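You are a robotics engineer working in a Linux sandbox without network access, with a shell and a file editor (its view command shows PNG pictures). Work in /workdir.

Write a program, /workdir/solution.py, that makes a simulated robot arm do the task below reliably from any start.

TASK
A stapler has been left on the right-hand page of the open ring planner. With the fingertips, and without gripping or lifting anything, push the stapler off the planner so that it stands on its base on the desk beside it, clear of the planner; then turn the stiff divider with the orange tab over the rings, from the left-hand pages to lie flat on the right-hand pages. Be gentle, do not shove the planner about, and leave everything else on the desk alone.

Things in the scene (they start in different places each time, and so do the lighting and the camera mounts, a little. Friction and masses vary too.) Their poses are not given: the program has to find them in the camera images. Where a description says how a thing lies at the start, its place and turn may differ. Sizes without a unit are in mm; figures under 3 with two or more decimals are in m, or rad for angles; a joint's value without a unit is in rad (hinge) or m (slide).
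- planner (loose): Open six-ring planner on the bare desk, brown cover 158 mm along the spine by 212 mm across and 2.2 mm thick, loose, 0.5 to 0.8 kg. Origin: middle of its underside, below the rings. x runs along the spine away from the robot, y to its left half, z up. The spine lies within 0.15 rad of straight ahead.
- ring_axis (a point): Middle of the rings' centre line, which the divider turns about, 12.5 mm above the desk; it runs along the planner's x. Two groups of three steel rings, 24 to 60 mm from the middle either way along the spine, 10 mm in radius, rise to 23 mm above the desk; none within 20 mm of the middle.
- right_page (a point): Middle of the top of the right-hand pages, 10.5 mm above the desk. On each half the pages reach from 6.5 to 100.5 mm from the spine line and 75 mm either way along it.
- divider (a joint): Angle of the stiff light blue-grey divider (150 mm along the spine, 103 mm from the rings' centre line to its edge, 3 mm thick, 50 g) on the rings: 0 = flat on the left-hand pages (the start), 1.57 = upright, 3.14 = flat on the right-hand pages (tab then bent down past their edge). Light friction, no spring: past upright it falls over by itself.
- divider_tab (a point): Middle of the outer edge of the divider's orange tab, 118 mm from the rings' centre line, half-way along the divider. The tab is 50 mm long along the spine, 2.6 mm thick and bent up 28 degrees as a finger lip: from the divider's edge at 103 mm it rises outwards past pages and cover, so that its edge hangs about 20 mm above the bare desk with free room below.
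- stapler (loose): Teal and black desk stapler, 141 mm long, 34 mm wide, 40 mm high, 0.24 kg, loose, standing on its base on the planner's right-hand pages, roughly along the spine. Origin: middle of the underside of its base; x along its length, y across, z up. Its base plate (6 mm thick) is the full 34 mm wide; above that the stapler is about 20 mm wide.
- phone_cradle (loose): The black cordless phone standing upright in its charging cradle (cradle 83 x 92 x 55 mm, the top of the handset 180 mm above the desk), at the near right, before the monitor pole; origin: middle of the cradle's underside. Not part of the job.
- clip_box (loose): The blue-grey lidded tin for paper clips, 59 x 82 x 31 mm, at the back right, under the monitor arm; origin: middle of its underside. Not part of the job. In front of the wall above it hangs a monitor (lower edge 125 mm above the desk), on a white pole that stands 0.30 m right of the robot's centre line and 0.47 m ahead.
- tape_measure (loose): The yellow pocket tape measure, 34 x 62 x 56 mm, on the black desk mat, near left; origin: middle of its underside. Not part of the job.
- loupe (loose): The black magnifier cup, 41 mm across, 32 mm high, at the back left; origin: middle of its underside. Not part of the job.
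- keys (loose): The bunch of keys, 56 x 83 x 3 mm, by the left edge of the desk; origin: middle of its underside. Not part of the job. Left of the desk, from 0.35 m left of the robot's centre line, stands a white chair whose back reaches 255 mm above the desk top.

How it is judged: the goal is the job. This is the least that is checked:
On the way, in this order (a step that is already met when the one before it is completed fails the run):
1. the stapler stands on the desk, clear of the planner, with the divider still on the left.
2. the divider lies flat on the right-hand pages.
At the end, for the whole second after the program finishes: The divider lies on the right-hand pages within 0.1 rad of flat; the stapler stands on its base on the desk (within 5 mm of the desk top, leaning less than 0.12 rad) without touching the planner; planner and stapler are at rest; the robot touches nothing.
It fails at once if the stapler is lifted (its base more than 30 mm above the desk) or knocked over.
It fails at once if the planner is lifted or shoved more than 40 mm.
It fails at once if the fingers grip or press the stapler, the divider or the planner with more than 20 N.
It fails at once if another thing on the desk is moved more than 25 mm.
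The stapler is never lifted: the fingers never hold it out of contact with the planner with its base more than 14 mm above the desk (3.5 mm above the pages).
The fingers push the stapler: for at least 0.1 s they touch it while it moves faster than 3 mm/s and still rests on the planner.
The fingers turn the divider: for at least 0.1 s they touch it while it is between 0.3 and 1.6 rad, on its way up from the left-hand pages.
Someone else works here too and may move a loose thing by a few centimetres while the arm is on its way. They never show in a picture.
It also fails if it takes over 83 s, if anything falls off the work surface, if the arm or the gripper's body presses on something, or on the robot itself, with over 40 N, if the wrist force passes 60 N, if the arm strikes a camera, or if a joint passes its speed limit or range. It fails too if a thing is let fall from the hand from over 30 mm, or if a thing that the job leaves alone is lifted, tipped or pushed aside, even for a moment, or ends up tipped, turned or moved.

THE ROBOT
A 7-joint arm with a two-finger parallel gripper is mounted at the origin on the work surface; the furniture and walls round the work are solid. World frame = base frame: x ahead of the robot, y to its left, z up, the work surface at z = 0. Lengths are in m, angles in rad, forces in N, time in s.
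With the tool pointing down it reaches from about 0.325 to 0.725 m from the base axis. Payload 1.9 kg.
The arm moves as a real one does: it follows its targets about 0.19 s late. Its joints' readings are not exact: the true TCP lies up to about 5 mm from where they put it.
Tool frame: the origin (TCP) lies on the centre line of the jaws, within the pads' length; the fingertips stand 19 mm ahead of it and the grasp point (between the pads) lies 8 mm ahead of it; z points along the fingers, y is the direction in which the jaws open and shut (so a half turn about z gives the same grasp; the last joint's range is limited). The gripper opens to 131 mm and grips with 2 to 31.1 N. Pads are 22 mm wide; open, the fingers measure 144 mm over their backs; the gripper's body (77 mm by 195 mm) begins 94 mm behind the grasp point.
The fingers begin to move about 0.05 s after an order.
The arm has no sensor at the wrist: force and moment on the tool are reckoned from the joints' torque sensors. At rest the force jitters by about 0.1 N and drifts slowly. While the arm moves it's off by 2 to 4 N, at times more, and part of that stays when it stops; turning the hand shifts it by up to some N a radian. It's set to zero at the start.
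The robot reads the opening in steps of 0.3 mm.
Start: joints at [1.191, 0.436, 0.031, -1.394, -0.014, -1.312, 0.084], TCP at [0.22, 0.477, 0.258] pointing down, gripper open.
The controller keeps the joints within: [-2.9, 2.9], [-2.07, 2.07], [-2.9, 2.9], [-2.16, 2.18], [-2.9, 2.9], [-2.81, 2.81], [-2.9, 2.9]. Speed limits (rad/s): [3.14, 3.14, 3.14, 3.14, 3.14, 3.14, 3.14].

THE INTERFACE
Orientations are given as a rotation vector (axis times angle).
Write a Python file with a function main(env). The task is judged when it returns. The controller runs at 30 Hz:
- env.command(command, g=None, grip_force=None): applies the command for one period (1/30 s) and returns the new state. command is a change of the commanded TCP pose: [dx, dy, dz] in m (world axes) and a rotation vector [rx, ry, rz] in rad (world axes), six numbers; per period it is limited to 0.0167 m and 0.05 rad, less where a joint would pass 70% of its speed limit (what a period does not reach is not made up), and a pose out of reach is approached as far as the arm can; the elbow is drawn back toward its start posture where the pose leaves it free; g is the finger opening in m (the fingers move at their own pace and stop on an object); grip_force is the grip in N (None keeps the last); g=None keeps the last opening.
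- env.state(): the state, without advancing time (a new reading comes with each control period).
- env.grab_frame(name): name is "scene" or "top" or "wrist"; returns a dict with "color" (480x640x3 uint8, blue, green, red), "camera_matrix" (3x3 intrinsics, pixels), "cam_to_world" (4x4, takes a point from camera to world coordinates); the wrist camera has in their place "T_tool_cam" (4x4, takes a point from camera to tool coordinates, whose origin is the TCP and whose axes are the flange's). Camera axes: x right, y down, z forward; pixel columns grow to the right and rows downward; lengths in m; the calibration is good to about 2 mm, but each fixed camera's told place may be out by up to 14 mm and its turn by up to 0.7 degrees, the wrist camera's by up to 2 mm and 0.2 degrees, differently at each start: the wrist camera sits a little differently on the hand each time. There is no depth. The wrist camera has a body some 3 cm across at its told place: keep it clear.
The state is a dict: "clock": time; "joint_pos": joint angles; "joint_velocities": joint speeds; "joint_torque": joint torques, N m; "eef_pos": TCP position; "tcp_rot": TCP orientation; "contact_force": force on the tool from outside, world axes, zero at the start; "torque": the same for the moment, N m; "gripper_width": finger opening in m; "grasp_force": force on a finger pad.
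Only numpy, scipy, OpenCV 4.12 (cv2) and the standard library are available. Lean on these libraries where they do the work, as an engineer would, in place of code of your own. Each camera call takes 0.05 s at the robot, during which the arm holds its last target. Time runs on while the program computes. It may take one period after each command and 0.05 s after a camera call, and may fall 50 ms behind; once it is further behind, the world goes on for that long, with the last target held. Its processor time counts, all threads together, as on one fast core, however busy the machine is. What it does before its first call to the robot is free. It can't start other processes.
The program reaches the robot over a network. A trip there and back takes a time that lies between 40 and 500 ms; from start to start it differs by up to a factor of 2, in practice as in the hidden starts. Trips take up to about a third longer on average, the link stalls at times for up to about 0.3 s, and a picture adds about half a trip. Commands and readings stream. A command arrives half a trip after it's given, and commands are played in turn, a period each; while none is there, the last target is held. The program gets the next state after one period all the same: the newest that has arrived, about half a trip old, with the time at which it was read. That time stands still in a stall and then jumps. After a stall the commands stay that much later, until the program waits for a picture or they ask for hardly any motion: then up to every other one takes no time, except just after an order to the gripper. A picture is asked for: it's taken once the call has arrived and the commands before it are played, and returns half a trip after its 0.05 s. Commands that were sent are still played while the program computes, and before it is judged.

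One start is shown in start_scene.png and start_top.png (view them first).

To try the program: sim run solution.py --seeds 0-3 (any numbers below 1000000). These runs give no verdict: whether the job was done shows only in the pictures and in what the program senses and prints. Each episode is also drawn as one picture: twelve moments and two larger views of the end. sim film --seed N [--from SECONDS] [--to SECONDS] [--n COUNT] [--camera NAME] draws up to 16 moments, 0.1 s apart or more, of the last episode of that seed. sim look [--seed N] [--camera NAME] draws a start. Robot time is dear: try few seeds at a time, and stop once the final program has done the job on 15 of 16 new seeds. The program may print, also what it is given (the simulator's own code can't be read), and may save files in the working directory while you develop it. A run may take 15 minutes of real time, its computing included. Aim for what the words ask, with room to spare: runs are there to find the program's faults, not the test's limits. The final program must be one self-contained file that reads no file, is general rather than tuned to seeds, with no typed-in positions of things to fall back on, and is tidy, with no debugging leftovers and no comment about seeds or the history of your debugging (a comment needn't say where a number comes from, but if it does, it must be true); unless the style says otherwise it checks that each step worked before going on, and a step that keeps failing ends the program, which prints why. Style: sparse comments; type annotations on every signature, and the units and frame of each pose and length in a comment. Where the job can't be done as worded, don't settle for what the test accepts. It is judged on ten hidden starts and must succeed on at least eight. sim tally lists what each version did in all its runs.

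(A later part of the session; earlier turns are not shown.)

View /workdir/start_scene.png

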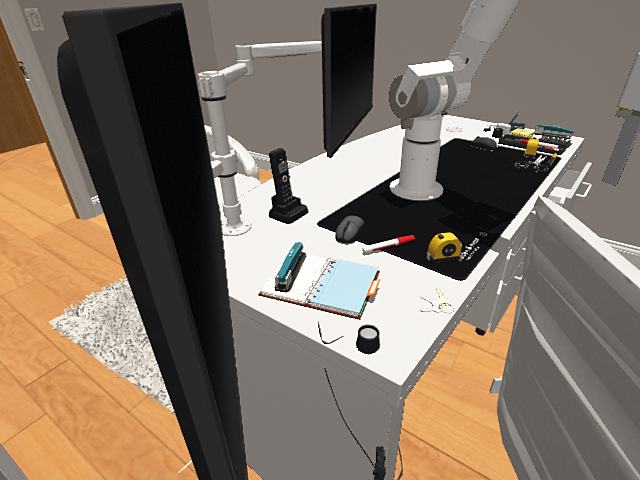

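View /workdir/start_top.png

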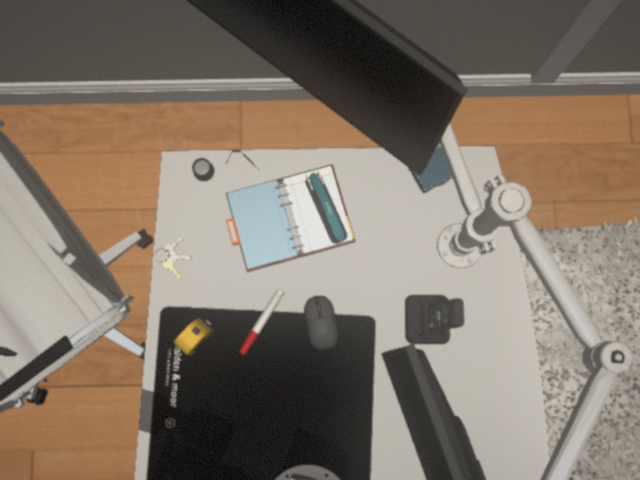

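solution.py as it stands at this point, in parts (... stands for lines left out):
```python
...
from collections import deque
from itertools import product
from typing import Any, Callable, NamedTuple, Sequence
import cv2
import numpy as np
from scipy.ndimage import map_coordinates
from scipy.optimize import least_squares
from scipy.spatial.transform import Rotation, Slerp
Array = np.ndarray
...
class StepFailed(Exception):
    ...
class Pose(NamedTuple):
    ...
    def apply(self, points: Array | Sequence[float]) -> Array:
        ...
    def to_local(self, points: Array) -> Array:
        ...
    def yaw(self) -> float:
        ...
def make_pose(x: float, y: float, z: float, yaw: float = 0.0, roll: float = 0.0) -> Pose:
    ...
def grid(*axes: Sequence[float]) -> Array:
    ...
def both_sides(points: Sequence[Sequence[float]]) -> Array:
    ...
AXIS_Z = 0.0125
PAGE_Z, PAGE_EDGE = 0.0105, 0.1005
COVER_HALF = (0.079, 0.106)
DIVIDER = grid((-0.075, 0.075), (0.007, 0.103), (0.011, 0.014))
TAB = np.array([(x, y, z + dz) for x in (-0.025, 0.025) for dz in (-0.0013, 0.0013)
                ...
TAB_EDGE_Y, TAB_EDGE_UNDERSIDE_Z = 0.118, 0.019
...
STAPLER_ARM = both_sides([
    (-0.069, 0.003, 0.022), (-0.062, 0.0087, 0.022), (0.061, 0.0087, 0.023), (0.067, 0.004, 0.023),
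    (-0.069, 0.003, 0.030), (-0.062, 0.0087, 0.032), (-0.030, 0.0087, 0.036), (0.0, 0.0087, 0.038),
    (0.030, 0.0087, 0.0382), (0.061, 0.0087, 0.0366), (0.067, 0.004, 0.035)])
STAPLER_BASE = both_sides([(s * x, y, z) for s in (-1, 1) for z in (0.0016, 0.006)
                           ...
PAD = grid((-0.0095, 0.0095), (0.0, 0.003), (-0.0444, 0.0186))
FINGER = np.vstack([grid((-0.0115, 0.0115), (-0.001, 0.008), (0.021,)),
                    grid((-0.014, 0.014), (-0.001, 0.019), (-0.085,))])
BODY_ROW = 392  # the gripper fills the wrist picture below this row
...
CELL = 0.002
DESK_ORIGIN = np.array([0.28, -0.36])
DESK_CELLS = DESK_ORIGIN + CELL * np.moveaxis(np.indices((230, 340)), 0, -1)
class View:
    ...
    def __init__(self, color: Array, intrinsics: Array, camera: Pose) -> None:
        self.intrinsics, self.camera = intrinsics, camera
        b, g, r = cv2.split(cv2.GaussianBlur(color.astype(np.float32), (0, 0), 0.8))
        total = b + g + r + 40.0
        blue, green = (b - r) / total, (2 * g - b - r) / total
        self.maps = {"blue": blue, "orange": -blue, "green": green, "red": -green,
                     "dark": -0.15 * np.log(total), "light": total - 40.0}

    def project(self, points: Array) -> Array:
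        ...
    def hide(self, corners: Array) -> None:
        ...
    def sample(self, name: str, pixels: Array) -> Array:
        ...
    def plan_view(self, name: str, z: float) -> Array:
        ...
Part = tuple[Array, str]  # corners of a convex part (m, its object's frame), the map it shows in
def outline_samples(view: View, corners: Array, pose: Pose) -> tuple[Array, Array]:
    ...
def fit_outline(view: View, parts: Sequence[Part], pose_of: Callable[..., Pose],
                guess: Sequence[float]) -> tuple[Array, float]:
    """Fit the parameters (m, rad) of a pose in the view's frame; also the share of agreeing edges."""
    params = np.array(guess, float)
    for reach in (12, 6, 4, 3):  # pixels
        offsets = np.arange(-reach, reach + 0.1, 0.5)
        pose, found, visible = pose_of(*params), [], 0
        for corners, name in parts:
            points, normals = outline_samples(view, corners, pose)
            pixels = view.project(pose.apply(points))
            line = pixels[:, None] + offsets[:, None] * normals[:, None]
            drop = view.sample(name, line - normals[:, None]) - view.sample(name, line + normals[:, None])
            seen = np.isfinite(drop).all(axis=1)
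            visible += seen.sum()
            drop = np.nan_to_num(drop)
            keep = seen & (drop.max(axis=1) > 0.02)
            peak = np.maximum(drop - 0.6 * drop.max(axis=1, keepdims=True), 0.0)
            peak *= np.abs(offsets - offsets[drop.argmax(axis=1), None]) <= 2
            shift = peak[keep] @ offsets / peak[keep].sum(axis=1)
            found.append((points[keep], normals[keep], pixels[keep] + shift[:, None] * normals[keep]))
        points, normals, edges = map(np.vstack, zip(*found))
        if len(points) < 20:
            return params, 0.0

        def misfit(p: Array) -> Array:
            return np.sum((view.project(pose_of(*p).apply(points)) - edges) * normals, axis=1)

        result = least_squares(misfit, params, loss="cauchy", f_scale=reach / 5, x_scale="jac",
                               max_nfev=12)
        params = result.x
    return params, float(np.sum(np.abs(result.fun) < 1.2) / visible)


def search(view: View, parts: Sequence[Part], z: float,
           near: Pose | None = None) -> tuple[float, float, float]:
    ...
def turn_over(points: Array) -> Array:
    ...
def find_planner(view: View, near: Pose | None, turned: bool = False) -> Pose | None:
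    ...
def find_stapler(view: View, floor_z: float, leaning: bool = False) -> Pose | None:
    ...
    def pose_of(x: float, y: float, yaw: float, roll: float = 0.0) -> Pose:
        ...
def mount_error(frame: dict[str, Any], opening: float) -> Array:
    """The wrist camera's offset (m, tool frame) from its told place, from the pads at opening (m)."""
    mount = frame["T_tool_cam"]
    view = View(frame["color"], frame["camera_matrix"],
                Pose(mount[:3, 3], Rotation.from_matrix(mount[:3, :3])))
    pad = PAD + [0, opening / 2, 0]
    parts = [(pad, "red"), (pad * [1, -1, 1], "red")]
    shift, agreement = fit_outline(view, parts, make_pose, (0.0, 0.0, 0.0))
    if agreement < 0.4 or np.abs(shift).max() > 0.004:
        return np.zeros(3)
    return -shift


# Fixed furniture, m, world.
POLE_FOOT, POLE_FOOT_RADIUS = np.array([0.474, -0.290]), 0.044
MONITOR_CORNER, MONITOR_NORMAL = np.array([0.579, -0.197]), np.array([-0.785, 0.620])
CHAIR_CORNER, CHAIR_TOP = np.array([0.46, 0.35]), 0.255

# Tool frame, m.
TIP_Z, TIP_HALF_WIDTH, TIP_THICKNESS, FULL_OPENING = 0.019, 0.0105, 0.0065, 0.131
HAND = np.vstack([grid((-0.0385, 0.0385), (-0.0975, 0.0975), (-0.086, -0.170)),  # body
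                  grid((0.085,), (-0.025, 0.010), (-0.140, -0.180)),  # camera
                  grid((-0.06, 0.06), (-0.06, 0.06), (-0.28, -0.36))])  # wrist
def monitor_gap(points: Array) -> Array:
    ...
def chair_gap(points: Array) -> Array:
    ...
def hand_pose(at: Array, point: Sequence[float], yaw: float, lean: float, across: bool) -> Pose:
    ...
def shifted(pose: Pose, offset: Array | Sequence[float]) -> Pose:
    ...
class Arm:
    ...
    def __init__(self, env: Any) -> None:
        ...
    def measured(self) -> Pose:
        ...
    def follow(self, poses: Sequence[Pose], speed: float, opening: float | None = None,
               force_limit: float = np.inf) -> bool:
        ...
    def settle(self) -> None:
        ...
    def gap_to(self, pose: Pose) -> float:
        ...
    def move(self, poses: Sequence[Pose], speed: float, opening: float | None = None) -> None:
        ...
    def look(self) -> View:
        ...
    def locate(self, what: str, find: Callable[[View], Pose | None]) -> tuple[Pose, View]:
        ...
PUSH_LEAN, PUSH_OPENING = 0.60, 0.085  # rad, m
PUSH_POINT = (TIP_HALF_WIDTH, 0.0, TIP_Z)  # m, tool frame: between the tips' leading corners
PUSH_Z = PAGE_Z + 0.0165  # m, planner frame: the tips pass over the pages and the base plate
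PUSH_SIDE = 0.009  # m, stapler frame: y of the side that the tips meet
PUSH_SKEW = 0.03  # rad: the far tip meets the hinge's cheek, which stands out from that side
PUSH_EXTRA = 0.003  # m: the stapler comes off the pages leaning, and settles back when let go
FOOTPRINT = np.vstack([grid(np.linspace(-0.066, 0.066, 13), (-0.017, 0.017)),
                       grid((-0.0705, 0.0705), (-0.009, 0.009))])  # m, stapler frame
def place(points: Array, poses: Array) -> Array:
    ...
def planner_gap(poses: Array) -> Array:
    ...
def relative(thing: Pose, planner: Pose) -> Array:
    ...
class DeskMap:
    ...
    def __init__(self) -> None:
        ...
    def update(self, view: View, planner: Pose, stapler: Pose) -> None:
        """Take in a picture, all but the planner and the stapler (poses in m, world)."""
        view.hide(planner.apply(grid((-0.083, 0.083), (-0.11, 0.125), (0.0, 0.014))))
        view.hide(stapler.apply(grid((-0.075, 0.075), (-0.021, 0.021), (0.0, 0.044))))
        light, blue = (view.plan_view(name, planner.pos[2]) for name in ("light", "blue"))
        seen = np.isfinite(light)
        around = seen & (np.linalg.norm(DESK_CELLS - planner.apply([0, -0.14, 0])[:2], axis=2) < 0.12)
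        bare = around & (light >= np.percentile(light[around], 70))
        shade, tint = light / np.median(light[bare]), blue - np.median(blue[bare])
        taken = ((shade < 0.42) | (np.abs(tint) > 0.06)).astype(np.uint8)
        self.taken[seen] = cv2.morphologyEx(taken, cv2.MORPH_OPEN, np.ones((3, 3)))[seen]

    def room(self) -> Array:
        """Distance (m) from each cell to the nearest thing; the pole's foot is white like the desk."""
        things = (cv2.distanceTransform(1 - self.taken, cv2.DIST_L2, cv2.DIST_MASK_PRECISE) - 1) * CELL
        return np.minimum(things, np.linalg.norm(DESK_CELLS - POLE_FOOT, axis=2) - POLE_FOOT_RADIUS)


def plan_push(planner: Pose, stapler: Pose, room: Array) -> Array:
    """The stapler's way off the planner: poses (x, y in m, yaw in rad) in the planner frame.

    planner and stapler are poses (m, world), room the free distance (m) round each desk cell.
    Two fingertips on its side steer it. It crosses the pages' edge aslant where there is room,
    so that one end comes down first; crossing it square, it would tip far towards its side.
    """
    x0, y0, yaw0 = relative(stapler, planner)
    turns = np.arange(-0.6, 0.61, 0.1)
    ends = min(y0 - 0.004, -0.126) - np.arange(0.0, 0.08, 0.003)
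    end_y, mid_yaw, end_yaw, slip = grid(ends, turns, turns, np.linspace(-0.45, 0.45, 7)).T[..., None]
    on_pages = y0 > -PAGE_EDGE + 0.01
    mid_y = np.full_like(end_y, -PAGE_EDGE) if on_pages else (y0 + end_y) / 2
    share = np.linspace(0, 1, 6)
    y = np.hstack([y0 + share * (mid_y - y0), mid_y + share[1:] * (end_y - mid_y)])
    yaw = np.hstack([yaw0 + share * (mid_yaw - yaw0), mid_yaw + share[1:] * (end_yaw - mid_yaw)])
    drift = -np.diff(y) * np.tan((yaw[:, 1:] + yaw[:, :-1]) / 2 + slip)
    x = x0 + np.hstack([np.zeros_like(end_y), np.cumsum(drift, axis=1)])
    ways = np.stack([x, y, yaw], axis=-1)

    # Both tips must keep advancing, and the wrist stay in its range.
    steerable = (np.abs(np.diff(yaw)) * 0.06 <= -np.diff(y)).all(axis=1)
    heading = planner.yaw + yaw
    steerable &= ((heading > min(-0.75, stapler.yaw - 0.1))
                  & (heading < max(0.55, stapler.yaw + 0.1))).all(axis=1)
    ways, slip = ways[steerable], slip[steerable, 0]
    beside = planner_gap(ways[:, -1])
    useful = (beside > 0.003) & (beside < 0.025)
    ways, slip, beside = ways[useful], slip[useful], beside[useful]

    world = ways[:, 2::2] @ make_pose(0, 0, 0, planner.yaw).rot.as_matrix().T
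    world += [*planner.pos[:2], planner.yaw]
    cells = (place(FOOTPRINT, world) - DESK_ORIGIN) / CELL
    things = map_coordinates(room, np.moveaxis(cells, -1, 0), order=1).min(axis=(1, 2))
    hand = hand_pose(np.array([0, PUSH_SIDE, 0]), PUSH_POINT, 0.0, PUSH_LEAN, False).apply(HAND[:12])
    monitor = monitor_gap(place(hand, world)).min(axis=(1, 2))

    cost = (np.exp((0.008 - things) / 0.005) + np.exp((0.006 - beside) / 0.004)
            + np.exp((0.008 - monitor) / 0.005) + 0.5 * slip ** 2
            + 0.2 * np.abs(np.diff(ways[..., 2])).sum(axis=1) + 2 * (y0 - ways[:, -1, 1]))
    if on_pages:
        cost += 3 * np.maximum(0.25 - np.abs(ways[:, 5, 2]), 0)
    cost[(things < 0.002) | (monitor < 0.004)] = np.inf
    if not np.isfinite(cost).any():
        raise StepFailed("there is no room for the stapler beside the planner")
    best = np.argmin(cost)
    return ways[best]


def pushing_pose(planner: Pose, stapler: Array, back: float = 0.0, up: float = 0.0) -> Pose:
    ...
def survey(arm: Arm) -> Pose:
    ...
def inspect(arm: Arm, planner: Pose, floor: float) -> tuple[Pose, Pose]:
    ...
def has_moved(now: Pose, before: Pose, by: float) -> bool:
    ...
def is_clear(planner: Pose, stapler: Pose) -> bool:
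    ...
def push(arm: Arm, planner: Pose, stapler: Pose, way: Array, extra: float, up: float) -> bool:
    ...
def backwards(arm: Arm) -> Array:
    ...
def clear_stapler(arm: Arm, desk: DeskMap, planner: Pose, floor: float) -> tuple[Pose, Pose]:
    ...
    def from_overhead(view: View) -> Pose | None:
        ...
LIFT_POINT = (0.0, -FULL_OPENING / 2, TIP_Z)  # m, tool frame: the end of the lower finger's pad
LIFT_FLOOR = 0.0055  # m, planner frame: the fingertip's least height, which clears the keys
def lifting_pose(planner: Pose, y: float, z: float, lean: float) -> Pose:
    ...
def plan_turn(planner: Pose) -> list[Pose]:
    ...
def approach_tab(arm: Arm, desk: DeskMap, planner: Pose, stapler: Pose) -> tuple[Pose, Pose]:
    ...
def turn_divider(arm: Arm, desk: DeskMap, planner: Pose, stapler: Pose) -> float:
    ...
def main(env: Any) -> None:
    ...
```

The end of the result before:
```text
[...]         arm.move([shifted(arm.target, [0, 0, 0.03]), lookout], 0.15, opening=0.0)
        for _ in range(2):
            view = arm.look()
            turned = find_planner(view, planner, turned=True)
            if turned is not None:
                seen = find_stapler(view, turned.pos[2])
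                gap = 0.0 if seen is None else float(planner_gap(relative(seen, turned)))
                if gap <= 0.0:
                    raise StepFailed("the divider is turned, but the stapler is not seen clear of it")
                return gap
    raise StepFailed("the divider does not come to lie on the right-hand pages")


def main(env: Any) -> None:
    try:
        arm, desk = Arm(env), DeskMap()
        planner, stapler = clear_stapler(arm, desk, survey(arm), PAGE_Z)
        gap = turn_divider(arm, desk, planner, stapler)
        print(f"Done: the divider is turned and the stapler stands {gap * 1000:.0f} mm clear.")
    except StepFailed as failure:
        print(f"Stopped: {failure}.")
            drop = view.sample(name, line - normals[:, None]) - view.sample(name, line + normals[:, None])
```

```bash
cd /workdir; python3 - <<'E'
s=open('solution.py').read()
s=s.replace('''            drop = view.sample(name, line - normals[:, None]) - view.sample(name, line + normals[:, None])
''','''            step = normals[:, None]
            drop = view.sample(name, line - step) - view.sample(name, line + step)
''').replace('''    best = np.argmin(cost)
    return ways[best]''','''    return ways[np.argmin(cost)]''')
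open('solution.py','w').write(s)
E
cat > t3.py <<'E'
import solution as m,pickle,glob,numpy as np,cv2
np.set_printoptions(precision=1,suppress=True,linewidth=200)
class Env:
    def __init__(s,F,fx): s.F=F;s.i=0;s.fx=fx
    def state(s): return s.F[s.i]['s']
    def grab_frame(s,n): return dict(s.F[s.i],color=s.fx(s.F[s.i]['color']))
rg=np.random.default_rng(0)
def bad(c): return np.clip(cv2.GaussianBlur(c.astype(float),(0,0),.9)*.7*[.9,1,1.05]+[24,28,32]+rg.normal(0,3,c.shape),0,255).astype(np.uint8)
tiles=[]
for fn in sorted(glob.glob('d/r2236*')+glob.glob('d/r2237*')+glob.glob('d/r2239*')):
    F=pickle.load(open(fn,'rb'))['frames'];res=[];row=[]
    for fx in (lambda c:c,bad):
        e=Env(F,fx);a=m.Arm(e);V=[0]
        for e.i in (1,2,3,len(F)-2,len(F)-1):V.append(a.look())
        p0=m.find_planner(V[1],None);p=m.find_planner(V[2],p0);s=m.find_stapler(V[3],p.pos[2]+.0105,True);p2=m.find_planner(V[4],p);p3=m.find_planner(V[5],p,True);s3=m.find_stapler(V[5],p.pos[2])
        res.append(np.r_[p.pos,s.pos[:2],p2.pos,p3.pos,s3.pos[:2]])
        d=m.DeskMap();d.update(V[3],p,s);L=V[3].plan_view('light',0);im=cv2.cvtColor(np.nan_to_num(L/3,nan=255).astype(np.uint8),8);im[d.taken>0,2]=180;row.append(im[::-1,::-1][:,150:])
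    print(fn,(res[1]-res[0])*1e3);tiles.append(np.vstack(row))
cv2.imwrite('m.png',np.hstack(tiles))
E
python3 t3.py
```

View /workdir/m.png

```text
d/r223672293.pkl [-0.2 -0.   0.2 -0.  -0.  -0.1 -0.1 -0.   0.1 -0.1 -0.3  0.1  0. ]
d/r223673414.pkl [-0.3 -0.2 -0.5 -0.3 -0.1 -0.1 -0.2 -0.1 -0.  -0.4 -0.7 -0.  -0.3]
d/r223675661.pkl [-0.2  0.2 -0.1  0.2 -0.1 -0.1  0.3 -0.   0.1  0.1 -0.  -0.1  0.1]
d/r223679112.pkl [-0.4 -0.4 -0.2 -0.2 -0.3  0.1 -0.7 -0.3  0.1 -0.7 -1.2  0.1 -0.2]
d/r223713010.pkl [-0.3  0.1 -0.2 -0.1  0.1 -0.2 -0.3 -0.1 -0.  -0.4 -0.5  0.1 -0.2]
d/r223713910.pkl [1.4 0.7 3.3 1.6 0.7 0.5 3.2 1.5 0.5 2.9 1.7 0.4 3.9]
d/r223720130.pkl [ 0.1 -0.  -0.1 -0.   0.  -0.  -0.1 -0.1 -0.2 -0.2 -0.5 -0.   0. ]
d/r223732919.pkl [-0.5 -0.2 -0.5 -0.3 -0.2 -0.1 -0.3 -0.2 -0.1 -0.5 -0.7  0.2 -0.4]
d/r223929486.pkl [-0.1 -0.2 -0.3 -0.  -0.1 -0.1 -0.1 -0.1 -0.1 -0.2 -0.5 -0.2 -0.1]
d/r223983165.pkl [-0.2  0.2  0.1 -0.2  0.2 -0.1 -0.2  0.1 -0.1 -0.3 -0.2 -0.1 -0.2]
```

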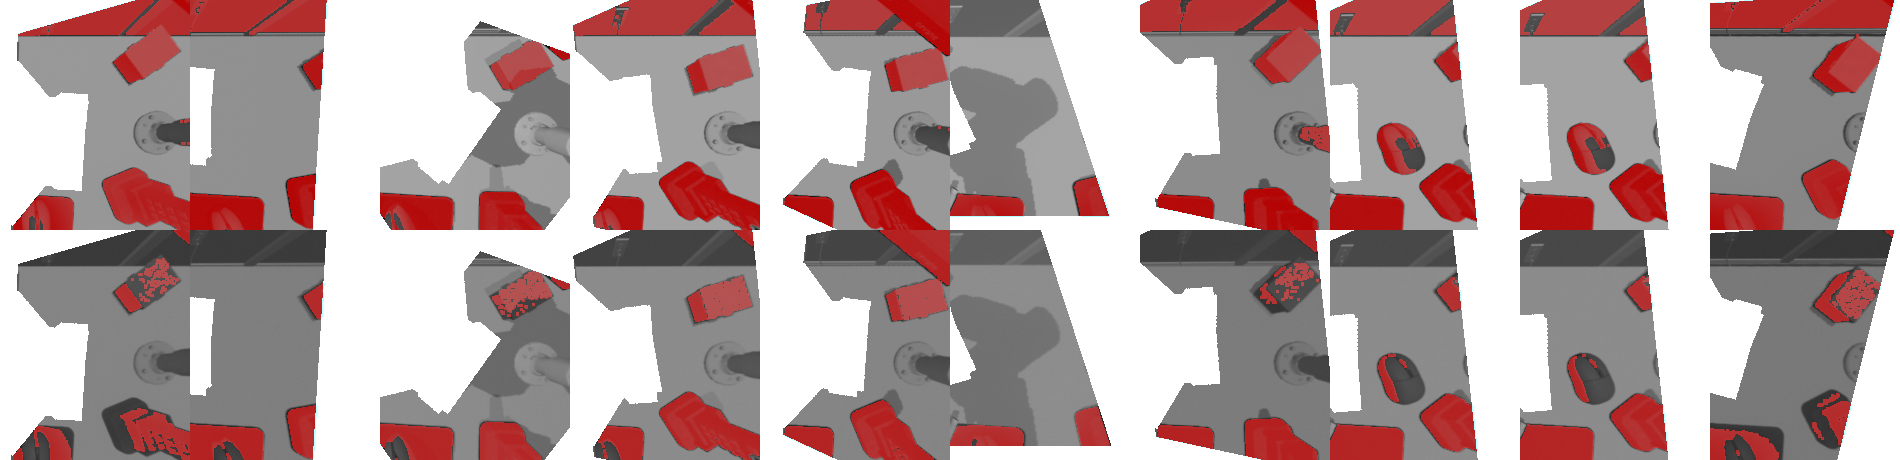

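```bash
cd /workdir; python3 - <<'E'
s=open('solution.py').read()
s=s.replace('''"light": total - 40.0}''','''"light": total - np.percentile(total[::4, ::4], 1)}''')
s=s.replace("(shade < 0.42) | (np.abs(tint) > 0.06)","(shade < 0.37) | (np.abs(tint) > 0.05)").replace("np.abs(shift).max() > 0.004","np.abs(shift).max() > 0.006")
open('solution.py','w').write(s)
s=open('t3.py').read()
s=s.replace("row.append(im[::-1,::-1][:,150:])","row.append(im[::-1,::-1][:,150:]);h=V[3].maps['light'][:392];h=h[np.isfinite(h)];h=h/np.percentile(L[np.isfinite(L)],70);print(np.histogram(h,np.arange(.3,.66,.03))[0]//100) if fx is not bad else 0")
open('t3.py','w').write(s)
E
python3 t3.py
```

View /workdir/m.png

```text
[38 20 25 38 20 42  3  2  3  6  2  3]
d/r223672293.pkl [-0.2 -0.   0.2 -0.  -0.  -0.1 -0.1 -0.   0.1 -0.1 -0.3  0.1  0. ]
[14 39 23 15  2  1  2  3  4  5  4  2]
d/r223673414.pkl [-0.3 -0.2 -0.5 -0.3 -0.1 -0.1 -0.2 -0.1 -0.  -0.4 -0.7 -0.  -0.3]
[11  9 10 22 44 37 10  6  4  6 16 60]
d/r223675661.pkl [-0.2  0.2 -0.1  0.2 -0.1 -0.1  0.3 -0.   0.1  0.1 -0.  -0.1  0.1]
[309  13  23  17   9  65  17   3   3   6   3   3]
d/r223679112.pkl [-0.4 -0.4 -0.2 -0.2 -0.3  0.1 -0.7 -0.3  0.1 -0.7 -1.2  0.1 -0.2]
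[  2  73 113  14  27  83   9   4  10  24  13  15]
d/r223713010.pkl [-0.3  0.1 -0.2 -0.1  0.1 -0.2 -0.3 -0.1 -0.  -0.4 -0.5  0.1 -0.2]
[  0   1   0   1   1   1 495  58   4   4   7  12]
d/r223713910.pkl [1.4 0.7 3.3 1.6 0.7 0.5 3.2 1.5 0.5 2.9 1.7 0.4 3.9]
[301  98  18  37   8  42  11   3   3  10  10   5]
d/r223720130.pkl [ 0.1 -0.  -0.1 -0.   0.  -0.  -0.1 -0.1 -0.2 -0.2 -0.5 -0.   0. ]
[  9 295  20  19  21   7   8   3   2   3   3   5]
d/r223732919.pkl [-0.5 -0.2 -0.5 -0.3 -0.2 -0.1 -0.3 -0.2 -0.1 -0.5 -0.7  0.2 -0.4]
[  9 298  21  19  21   7   9   3   2   3   3   5]
d/r223929486.pkl [-0.1 -0.2 -0.3 -0.  -0.1 -0.1 -0.1 -0.1 -0.1 -0.2 -0.5 -0.2 -0.1]
[23 29  4 45 10  8  8  7  6  7 12  4]
d/r223983165.pkl [-0.2  0.2  0.1 -0.2  0.2 -0.1 -0.2  0.1 -0.1 -0.3 -0.2 -0.1 -0.2]
```

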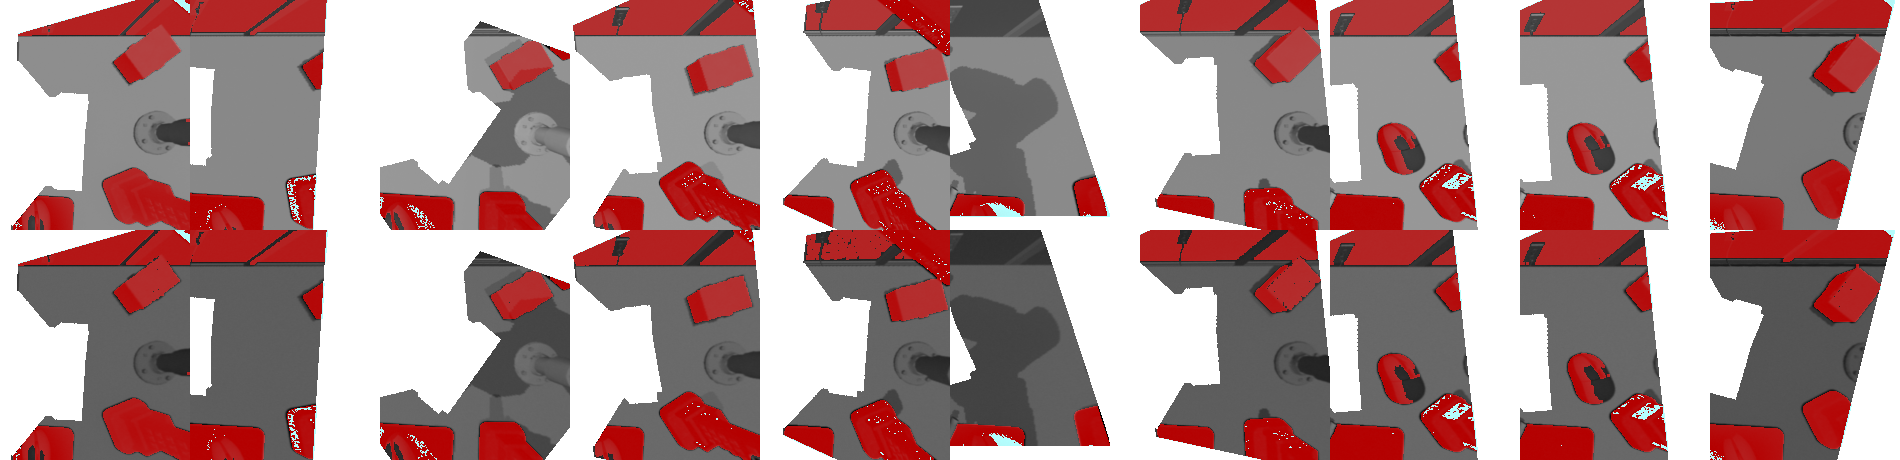

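```bash
cd /workdir; python3 - <<'E'
s=open('solution.py').read()
s=s.replace('''CHAIR_CORNER, CHAIR_TOP =''','''DESK_BACK_X = 0.665
CHAIR_CORNER, CHAIR_TOP =''')
s=s.replace('''        """Distance (m) from each cell to the nearest thing; the pole's foot is white like the desk."""
''','''        """Distance (m) from each cell to the nearest thing, the pole's foot or the desk's back edge."""
''').replace('''        return np.minimum(things, np.linalg.norm(DESK_CELLS - POLE_FOOT, axis=2) - POLE_FOOT_RADIUS)
''','''        pole = np.linalg.norm(DESK_CELLS - POLE_FOOT, axis=2) - POLE_FOOT_RADIUS
        return np.minimum.reduce([things, pole, DESK_BACK_X - DESK_CELLS[..., 0]])
''')
open('solution.py','w').write(s)
E
cat > t4.py <<'E'
import solution as m,pickle,numpy as np,cv2,glob
np.set_printoptions(precision=1,suppress=True,linewidth=200)
rg=np.random.default_rng(0)
def bad(c): return np.clip(cv2.GaussianBlur(c.astype(float),(0,0),.9)*.7*[.9,1,1.05]+[24,28,32]+rg.normal(0,3,c.shape),0,255).astype(np.uint8)
f=pickle.load(open('d/r223713910.pkl','rb'))['frames'][0]
o=m.fit_outline
def spy(*a): r=o(*a);R.append(np.r_[r[0]*1e3,r[1]*100]);return r
m.fit_outline=spy
for n,c in [('70run',f['color'])]+[(g,cv2.imread(g)) for g in sorted(glob.glob('W/*'))]:
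    R=[];m.mount_error(dict(f,color=c),.1311);m.mount_error(dict(f,color=bad(c)),.1311)
    if abs(R[0]-R[1])[:3].max()>.7 or n=='70run': print(n,*R)
cv2.imwrite('m.png',cv2.resize(f['color'][250:420,110:600],None,fx=2,fy=2))
E
python3 t4.py
```

```text
70run [ 0.6 -3.3 -1.1 73.7] [ 0.6 -3.4 -1.1 69.9]
W/14.png [-0.1 -0.8 -0.  77.6] [-0.2 -1.1 -0.7 62.2]
W/24.png [ 0.   0.   0.  21.1] [ 2.3 -2.7  0.8 75.8]
W/28.png [ 0.   0.   0.  22.6] [ 1.6 -2.3  0.5 68.9]
```

```bash
cd /workdir; python3 - <<'E'
s=open('solution.py').read()
s=s.replace('''    for reach in (12, 6, 4, 3):  # pixels
''','''    for reach, loss in ((12, "soft_l1"), (7, "soft_l1"), (5, "cauchy"), (3, "cauchy")):  # pixels
''').replace('''        result = least_squares(misfit, params, loss="cauchy", f_scale=reach / 5, x_scale="jac",
                               max_nfev=12)''','''        result = least_squares(misfit, params, loss=loss, f_scale=0.8, x_scale=0.01, max_nfev=20)''')
open('solution.py','w').write(s)
s=open('t3.py').read()
s=s.replace("if fx is not bad else 0","if 0 else 0").replace("(res[1]-res[0])*1e3)","(res[1]-res[0])*1e3,res[0][:5]*1e3)")
open('t3.py','w').write(s)
E
python3 t4.py; time python3 t3.py
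```

```text
70run [ 0.6 -3.3 -1.1 73.7] [ 0.6 -3.3 -1.  68.4]
d/r223672293.pkl [-0.1  0.   0.2 -0.   0.  -0.1 -0.1 -0.   0.1 -0.1 -0.3  0.1  0. ] [461.7 -31.4  -1.3 458.4 -98.9]
d/r223673414.pkl [-0.2 -0.2 -0.4 -0.3 -0.  -0.  -0.2 -0.1 -0.  -0.3 -0.7  0.  -0.2] [510.6  95.8  -1.2 510.2  29.4]
d/r223675661.pkl [-0.1  0.2 -0.1  0.2 -0.1 -0.1  0.2 -0.1  0.   0.1 -0.  -0.1  0.1] [ 512.5  -72.7   -0.8  479.2 -122.6]
d/r223679112.pkl [-0.1 -0.2 -0.1 -0.1 -0.2  0.  -0.4 -0.2  0.1 -0.5 -1.   0.1 -0.1] [482.4 -33.7  -0.7 489.1 -97.5]
d/r223713010.pkl [-0.2  0.  -0.3 -0.1  0.  -0.2 -0.2 -0.  -0.  -0.4 -0.5  0.1 -0.3] [ 513.7  -77.2   -1.5  510.1 -138. ]
d/r223713910.pkl [-0.1 -0.1 -0.2 -0.1 -0.1 -0.1 -0.  -0.1 -0.1 -0.2 -0.4 -0.  -0.1] [490.5 111.2  -1.7 519.7  54.4]
d/r223720130.pkl [ 0.  -0.1 -0.1  0.   0.1 -0.  -0.1 -0.1 -0.2 -0.2 -0.5  0.   0. ] [522.8 -14.8  -0.5 526.3 -82.2]
d/r223732919.pkl [-0.4 -0.2 -0.4 -0.2 -0.2 -0.  -0.2 -0.1 -0.  -0.3 -0.6  0.2 -0.3] [473.9  81.6  -1.1 472.7  14.4]
d/r223929486.pkl [-0.1 -0.1 -0.2  0.  -0.  -0.1 -0.  -0.1 -0.1 -0.2 -0.5 -0.  -0.1] [473.9  81.6  -1.1 472.7  14.4]
d/r223983165.pkl [-0.1  0.1  0.1 -0.1  0.1 -0.1 -0.2  0.  -0.1 -0.3 -0.2 -0.1 -0.2] [532.2  53.   -1.5 507.7 -10.5]

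real	0m8.978s
user	0m9.467s
sys	0m0.120s
```

```bash
cd /workdir; sim run solution.py --seeds 1000-1007
```

```text
seed 1000: ran (47.61 s, 1.62 s of it while the program computed)
  peaks (forces smoothed over 0.04 s; joint_speed as a share of its limit): {'wrist_N': 1.81, 'joint_speed': 0.36}
  printed:
    Done: the divider is turned and the stapler stands 7 mm clear.
seed 1001: ran (38.79 s, 1.07 s of it while the program computed)
  peaks (forces smoothed over 0.04 s; joint_speed as a share of its limit): {'wrist_N': 4.08, 'joint_speed': 0.39}
  printed:
    Done: the divider is turned and the stapler stands 20 mm clear.
seed 1002: ran (40.02 s, 1.1 s of it while the program computed)
  peaks (forces smoothed over 0.04 s; joint_speed as a share of its limit): {'wrist_N': 4.32, 'joint_speed': 0.37}
  printed:
    Done: the divider is turned and the stapler stands 18 mm clear.
seed 1003: ran (38.26 s, 0.97 s of it while the program computed)
  peaks (forces smoothed over 0.04 s; joint_speed as a share of its limit): {'wrist_N': 4.55, 'joint_speed': 0.41}
  printed:
    Done: the divider is turned and the stapler stands 9 mm clear.
seed 1004: ran (37.54 s, 1.13 s of it while the program computed)
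  peaks (forces smoothed over 0.04 s; joint_speed as a share of its limit): {'wrist_N': 2.51, 'joint_speed': 0.41}
  printed:
    Done: the divider is turned and the stapler stands 22 mm clear.
seed 1005: ran (38.26 s, 1.04 s of it while the program computed)
  peaks (forces smoothed over 0.04 s; joint_speed as a share of its limit): {'wrist_N': 4.64, 'joint_speed': 0.41}
  printed:
    Done: the divider is turned and the stapler stands 19 mm clear.
seed 1006: ran (38.83 s, 1.09 s of it while the program computed)
  peaks (forces smoothed over 0.04 s; joint_speed as a share of its limit): {'wrist_N': 3.21, 'joint_speed': 0.39}
  printed:
    Done: the divider is turned and the stapler stands 22 mm clear.
seed 1007: ran (39.28 s, 1.04 s of it while the program computed)
  peaks (forces smoothed over 0.04 s; joint_speed as a share of its limit): {'wrist_N': 5.52, 'joint_speed': 0.37}
  printed:
    Done: the divider is turned and the stapler stands 21 mm clear.
seed 1000 drawn, picture: /workdir/pics/film_27_1000.png
seed 1001 drawn, picture: /workdir/pics/film_27_1001.png
seed 1002 drawn, picture: /workdir/pics/film_27_1002.png
seed 1003 drawn, picture: /workdir/pics/film_27_1003.png
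seed 1004 drawn, picture: /workdir/pics/film_27_1004.png
seed 1005 drawn, picture: /workdir/pics/film_27_1005.png
seed 1006 drawn, picture: /workdir/pics/film_27_1006.png
seed 1007 drawn, picture: /workdir/pics/film_27_1007.png
8 run
```

```bash
cd /workdir; cat > ends.py <<'E'
import sys,glob,cv2,numpy as np,subprocess
T=[]
for s in range(int(sys.argv[1]),int(sys.argv[1])+8):
    a=cv2.imread(glob.glob(f'pics/film_*_{s}.png')[-1])[675:]
    st=cv2.imread(subprocess.check_output(f'sim look --seed {s} --camera top',shell=True,text=True).split()[1]);st=cv2.resize(st,(600,450))
    t=np.hstack([cv2.resize(a[:,:600],(360,270)),st[95:365,135:475],a[95:365,735:1075]]);cv2.putText(t,str(s),(5,260),0,.7,(0,0,255),2);T.append(t)
cv2.imwrite('m.png',np.hstack([np.vstack(T[:4]),np.vstack(T[4:])]))
E
python3 ends.py 1000; sim film --seed 1000 --from 6 --to 36 --n 16 --camera wrist
```

View /workdir/m.png

View /workdir/pics/part_3_1000.png

```text
picture: /workdir/pics/part_3_1000.png
```

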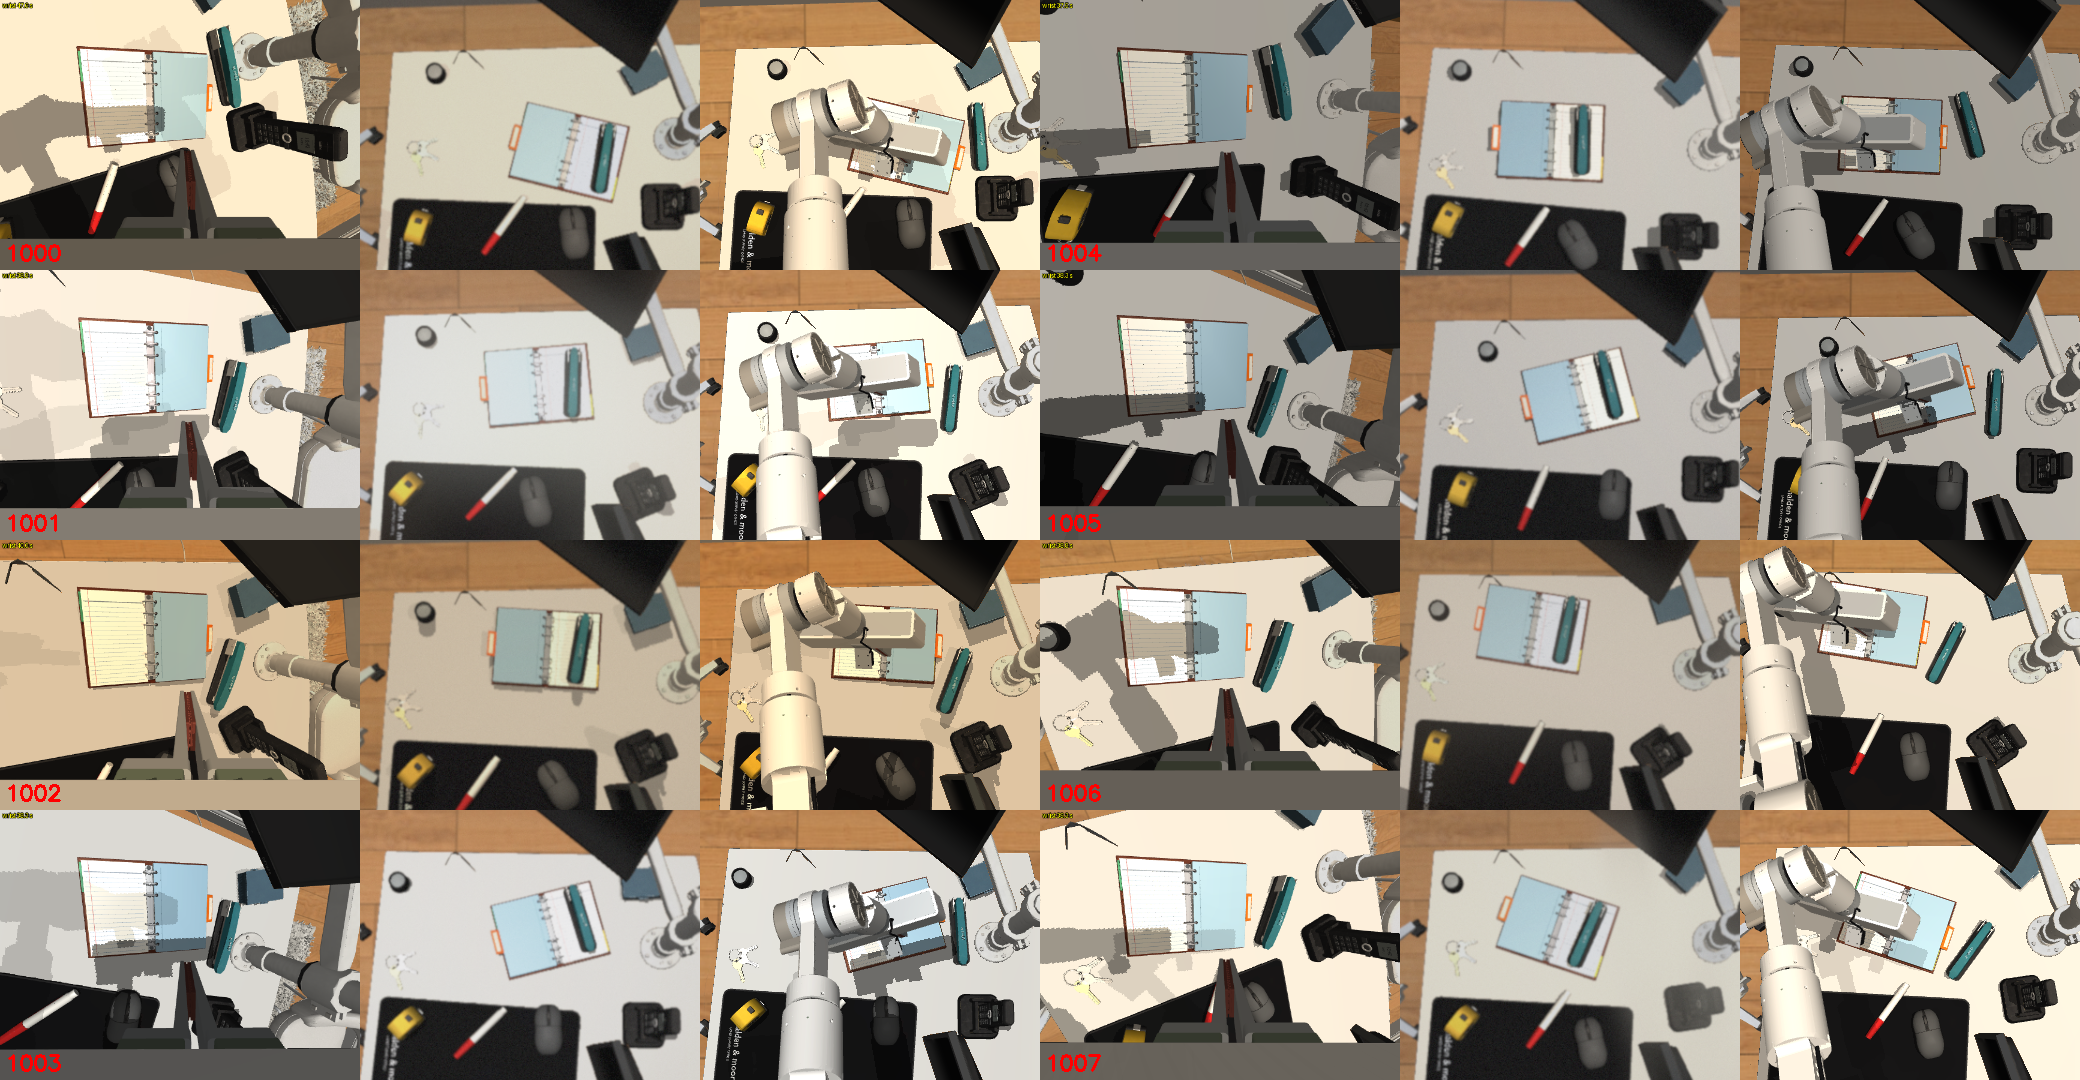

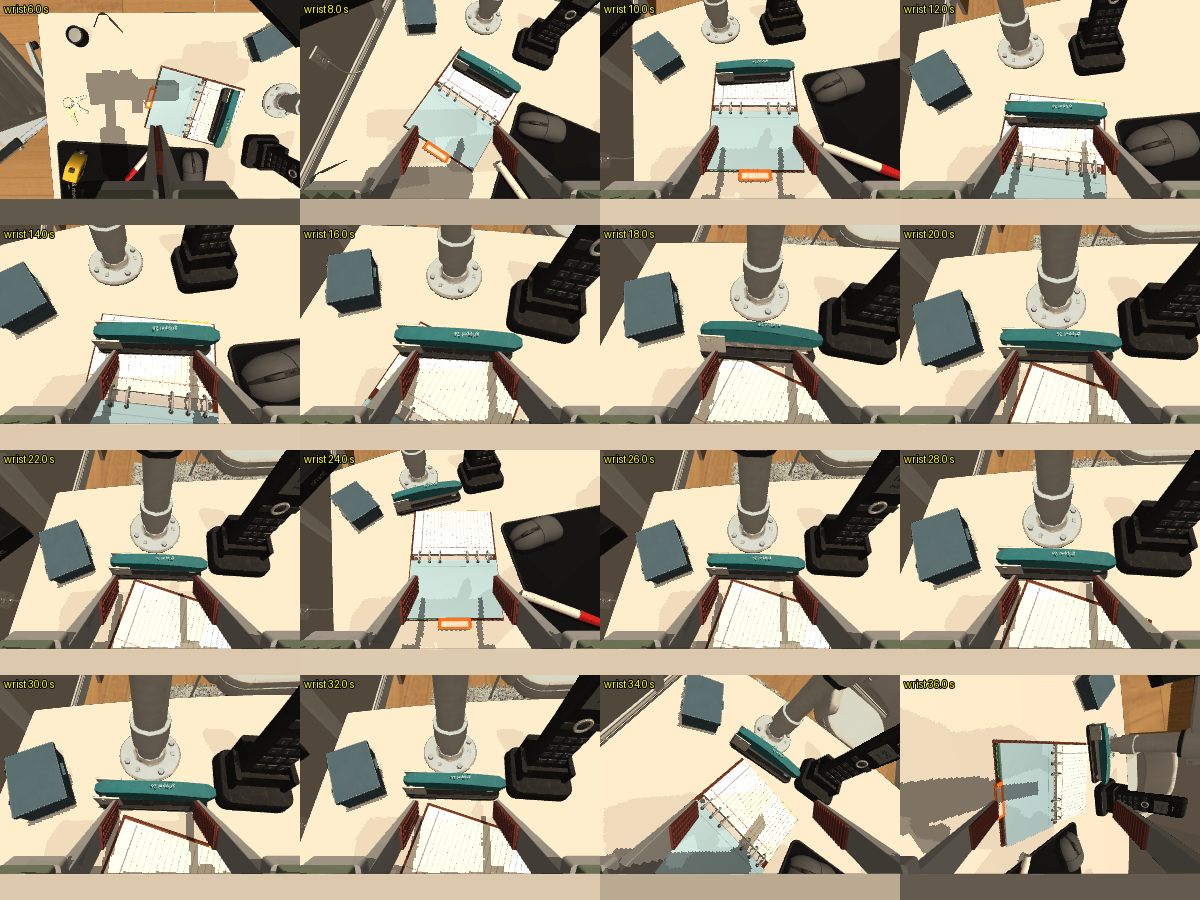

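```bash
cd /workdir; sim run solution.py --seeds 1008-1015 | grep -v drawn; python3 ends.py 1008
```

View /workdir/m.png

```text
seed 1008: ran (40.25 s, 1.07 s of it while the program computed)
  peaks (forces smoothed over 0.04 s; joint_speed as a share of its limit): {'wrist_N': 3.41, 'joint_speed': 0.41}
  printed:
    Done: the divider is turned and the stapler stands 19 mm clear.
seed 1009: ran (40.88 s, 1.29 s of it while the program computed)
  peaks (forces smoothed over 0.04 s; joint_speed as a share of its limit): {'wrist_N': 8.83, 'joint_speed': 0.43}
  printed:
    The stapler resists.
    Done: the divider is turned and the stapler stands 3 mm clear.
seed 1010: ran (39.42 s, 1.07 s of it while the program computed)
  peaks (forces smoothed over 0.04 s; joint_speed as a share of its limit): {'wrist_N': 3.49, 'joint_speed': 0.46}
  printed:
    Done: the divider is turned and the stapler stands 22 mm clear.
seed 1011: ran (38.68 s, 0.97 s of it while the program computed)
  peaks (forces smoothed over 0.04 s; joint_speed as a share of its limit): {'wrist_N': 2.08, 'joint_speed': 0.33}
  printed:
    Done: the divider is turned and the stapler stands 19 mm clear.
seed 1012: ran (38.26 s, 1.13 s of it while the program computed)
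  peaks (forces smoothed over 0.04 s; joint_speed as a share of its limit): {'wrist_N': 3.89, 'joint_speed': 0.39}
  printed:
    Done: the divider is turned and the stapler stands 22 mm clear.
seed 1013: ran (38.13 s, 1.08 s of it while the program computed)
  peaks (forces smoothed over 0.04 s; joint_speed as a share of its limit): {'wrist_N': 1.32, 'joint_speed': 0.42}
  printed:
    Done: the divider is turned and the stapler stands 24 mm clear.
seed 1014: ran (37.98 s, 1.1 s of it while the program computed)
  peaks (forces smoothed over 0.04 s; joint_speed as a share of its limit): {'wrist_N': 2.45, 'joint_speed': 0.36}
  printed:
    Done: the divider is turned and the stapler stands 16 mm clear.
seed 1015: ran (38.08 s, 0.98 s of it while the program computed)
  peaks (forces smoothed over 0.04 s; joint_speed as a share of its limit): {'wrist_N': 2.64, 'joint_speed': 0.45}
  printed:
    Done: the divider is turned and the stapler stands 22 mm clear.
8 run
```

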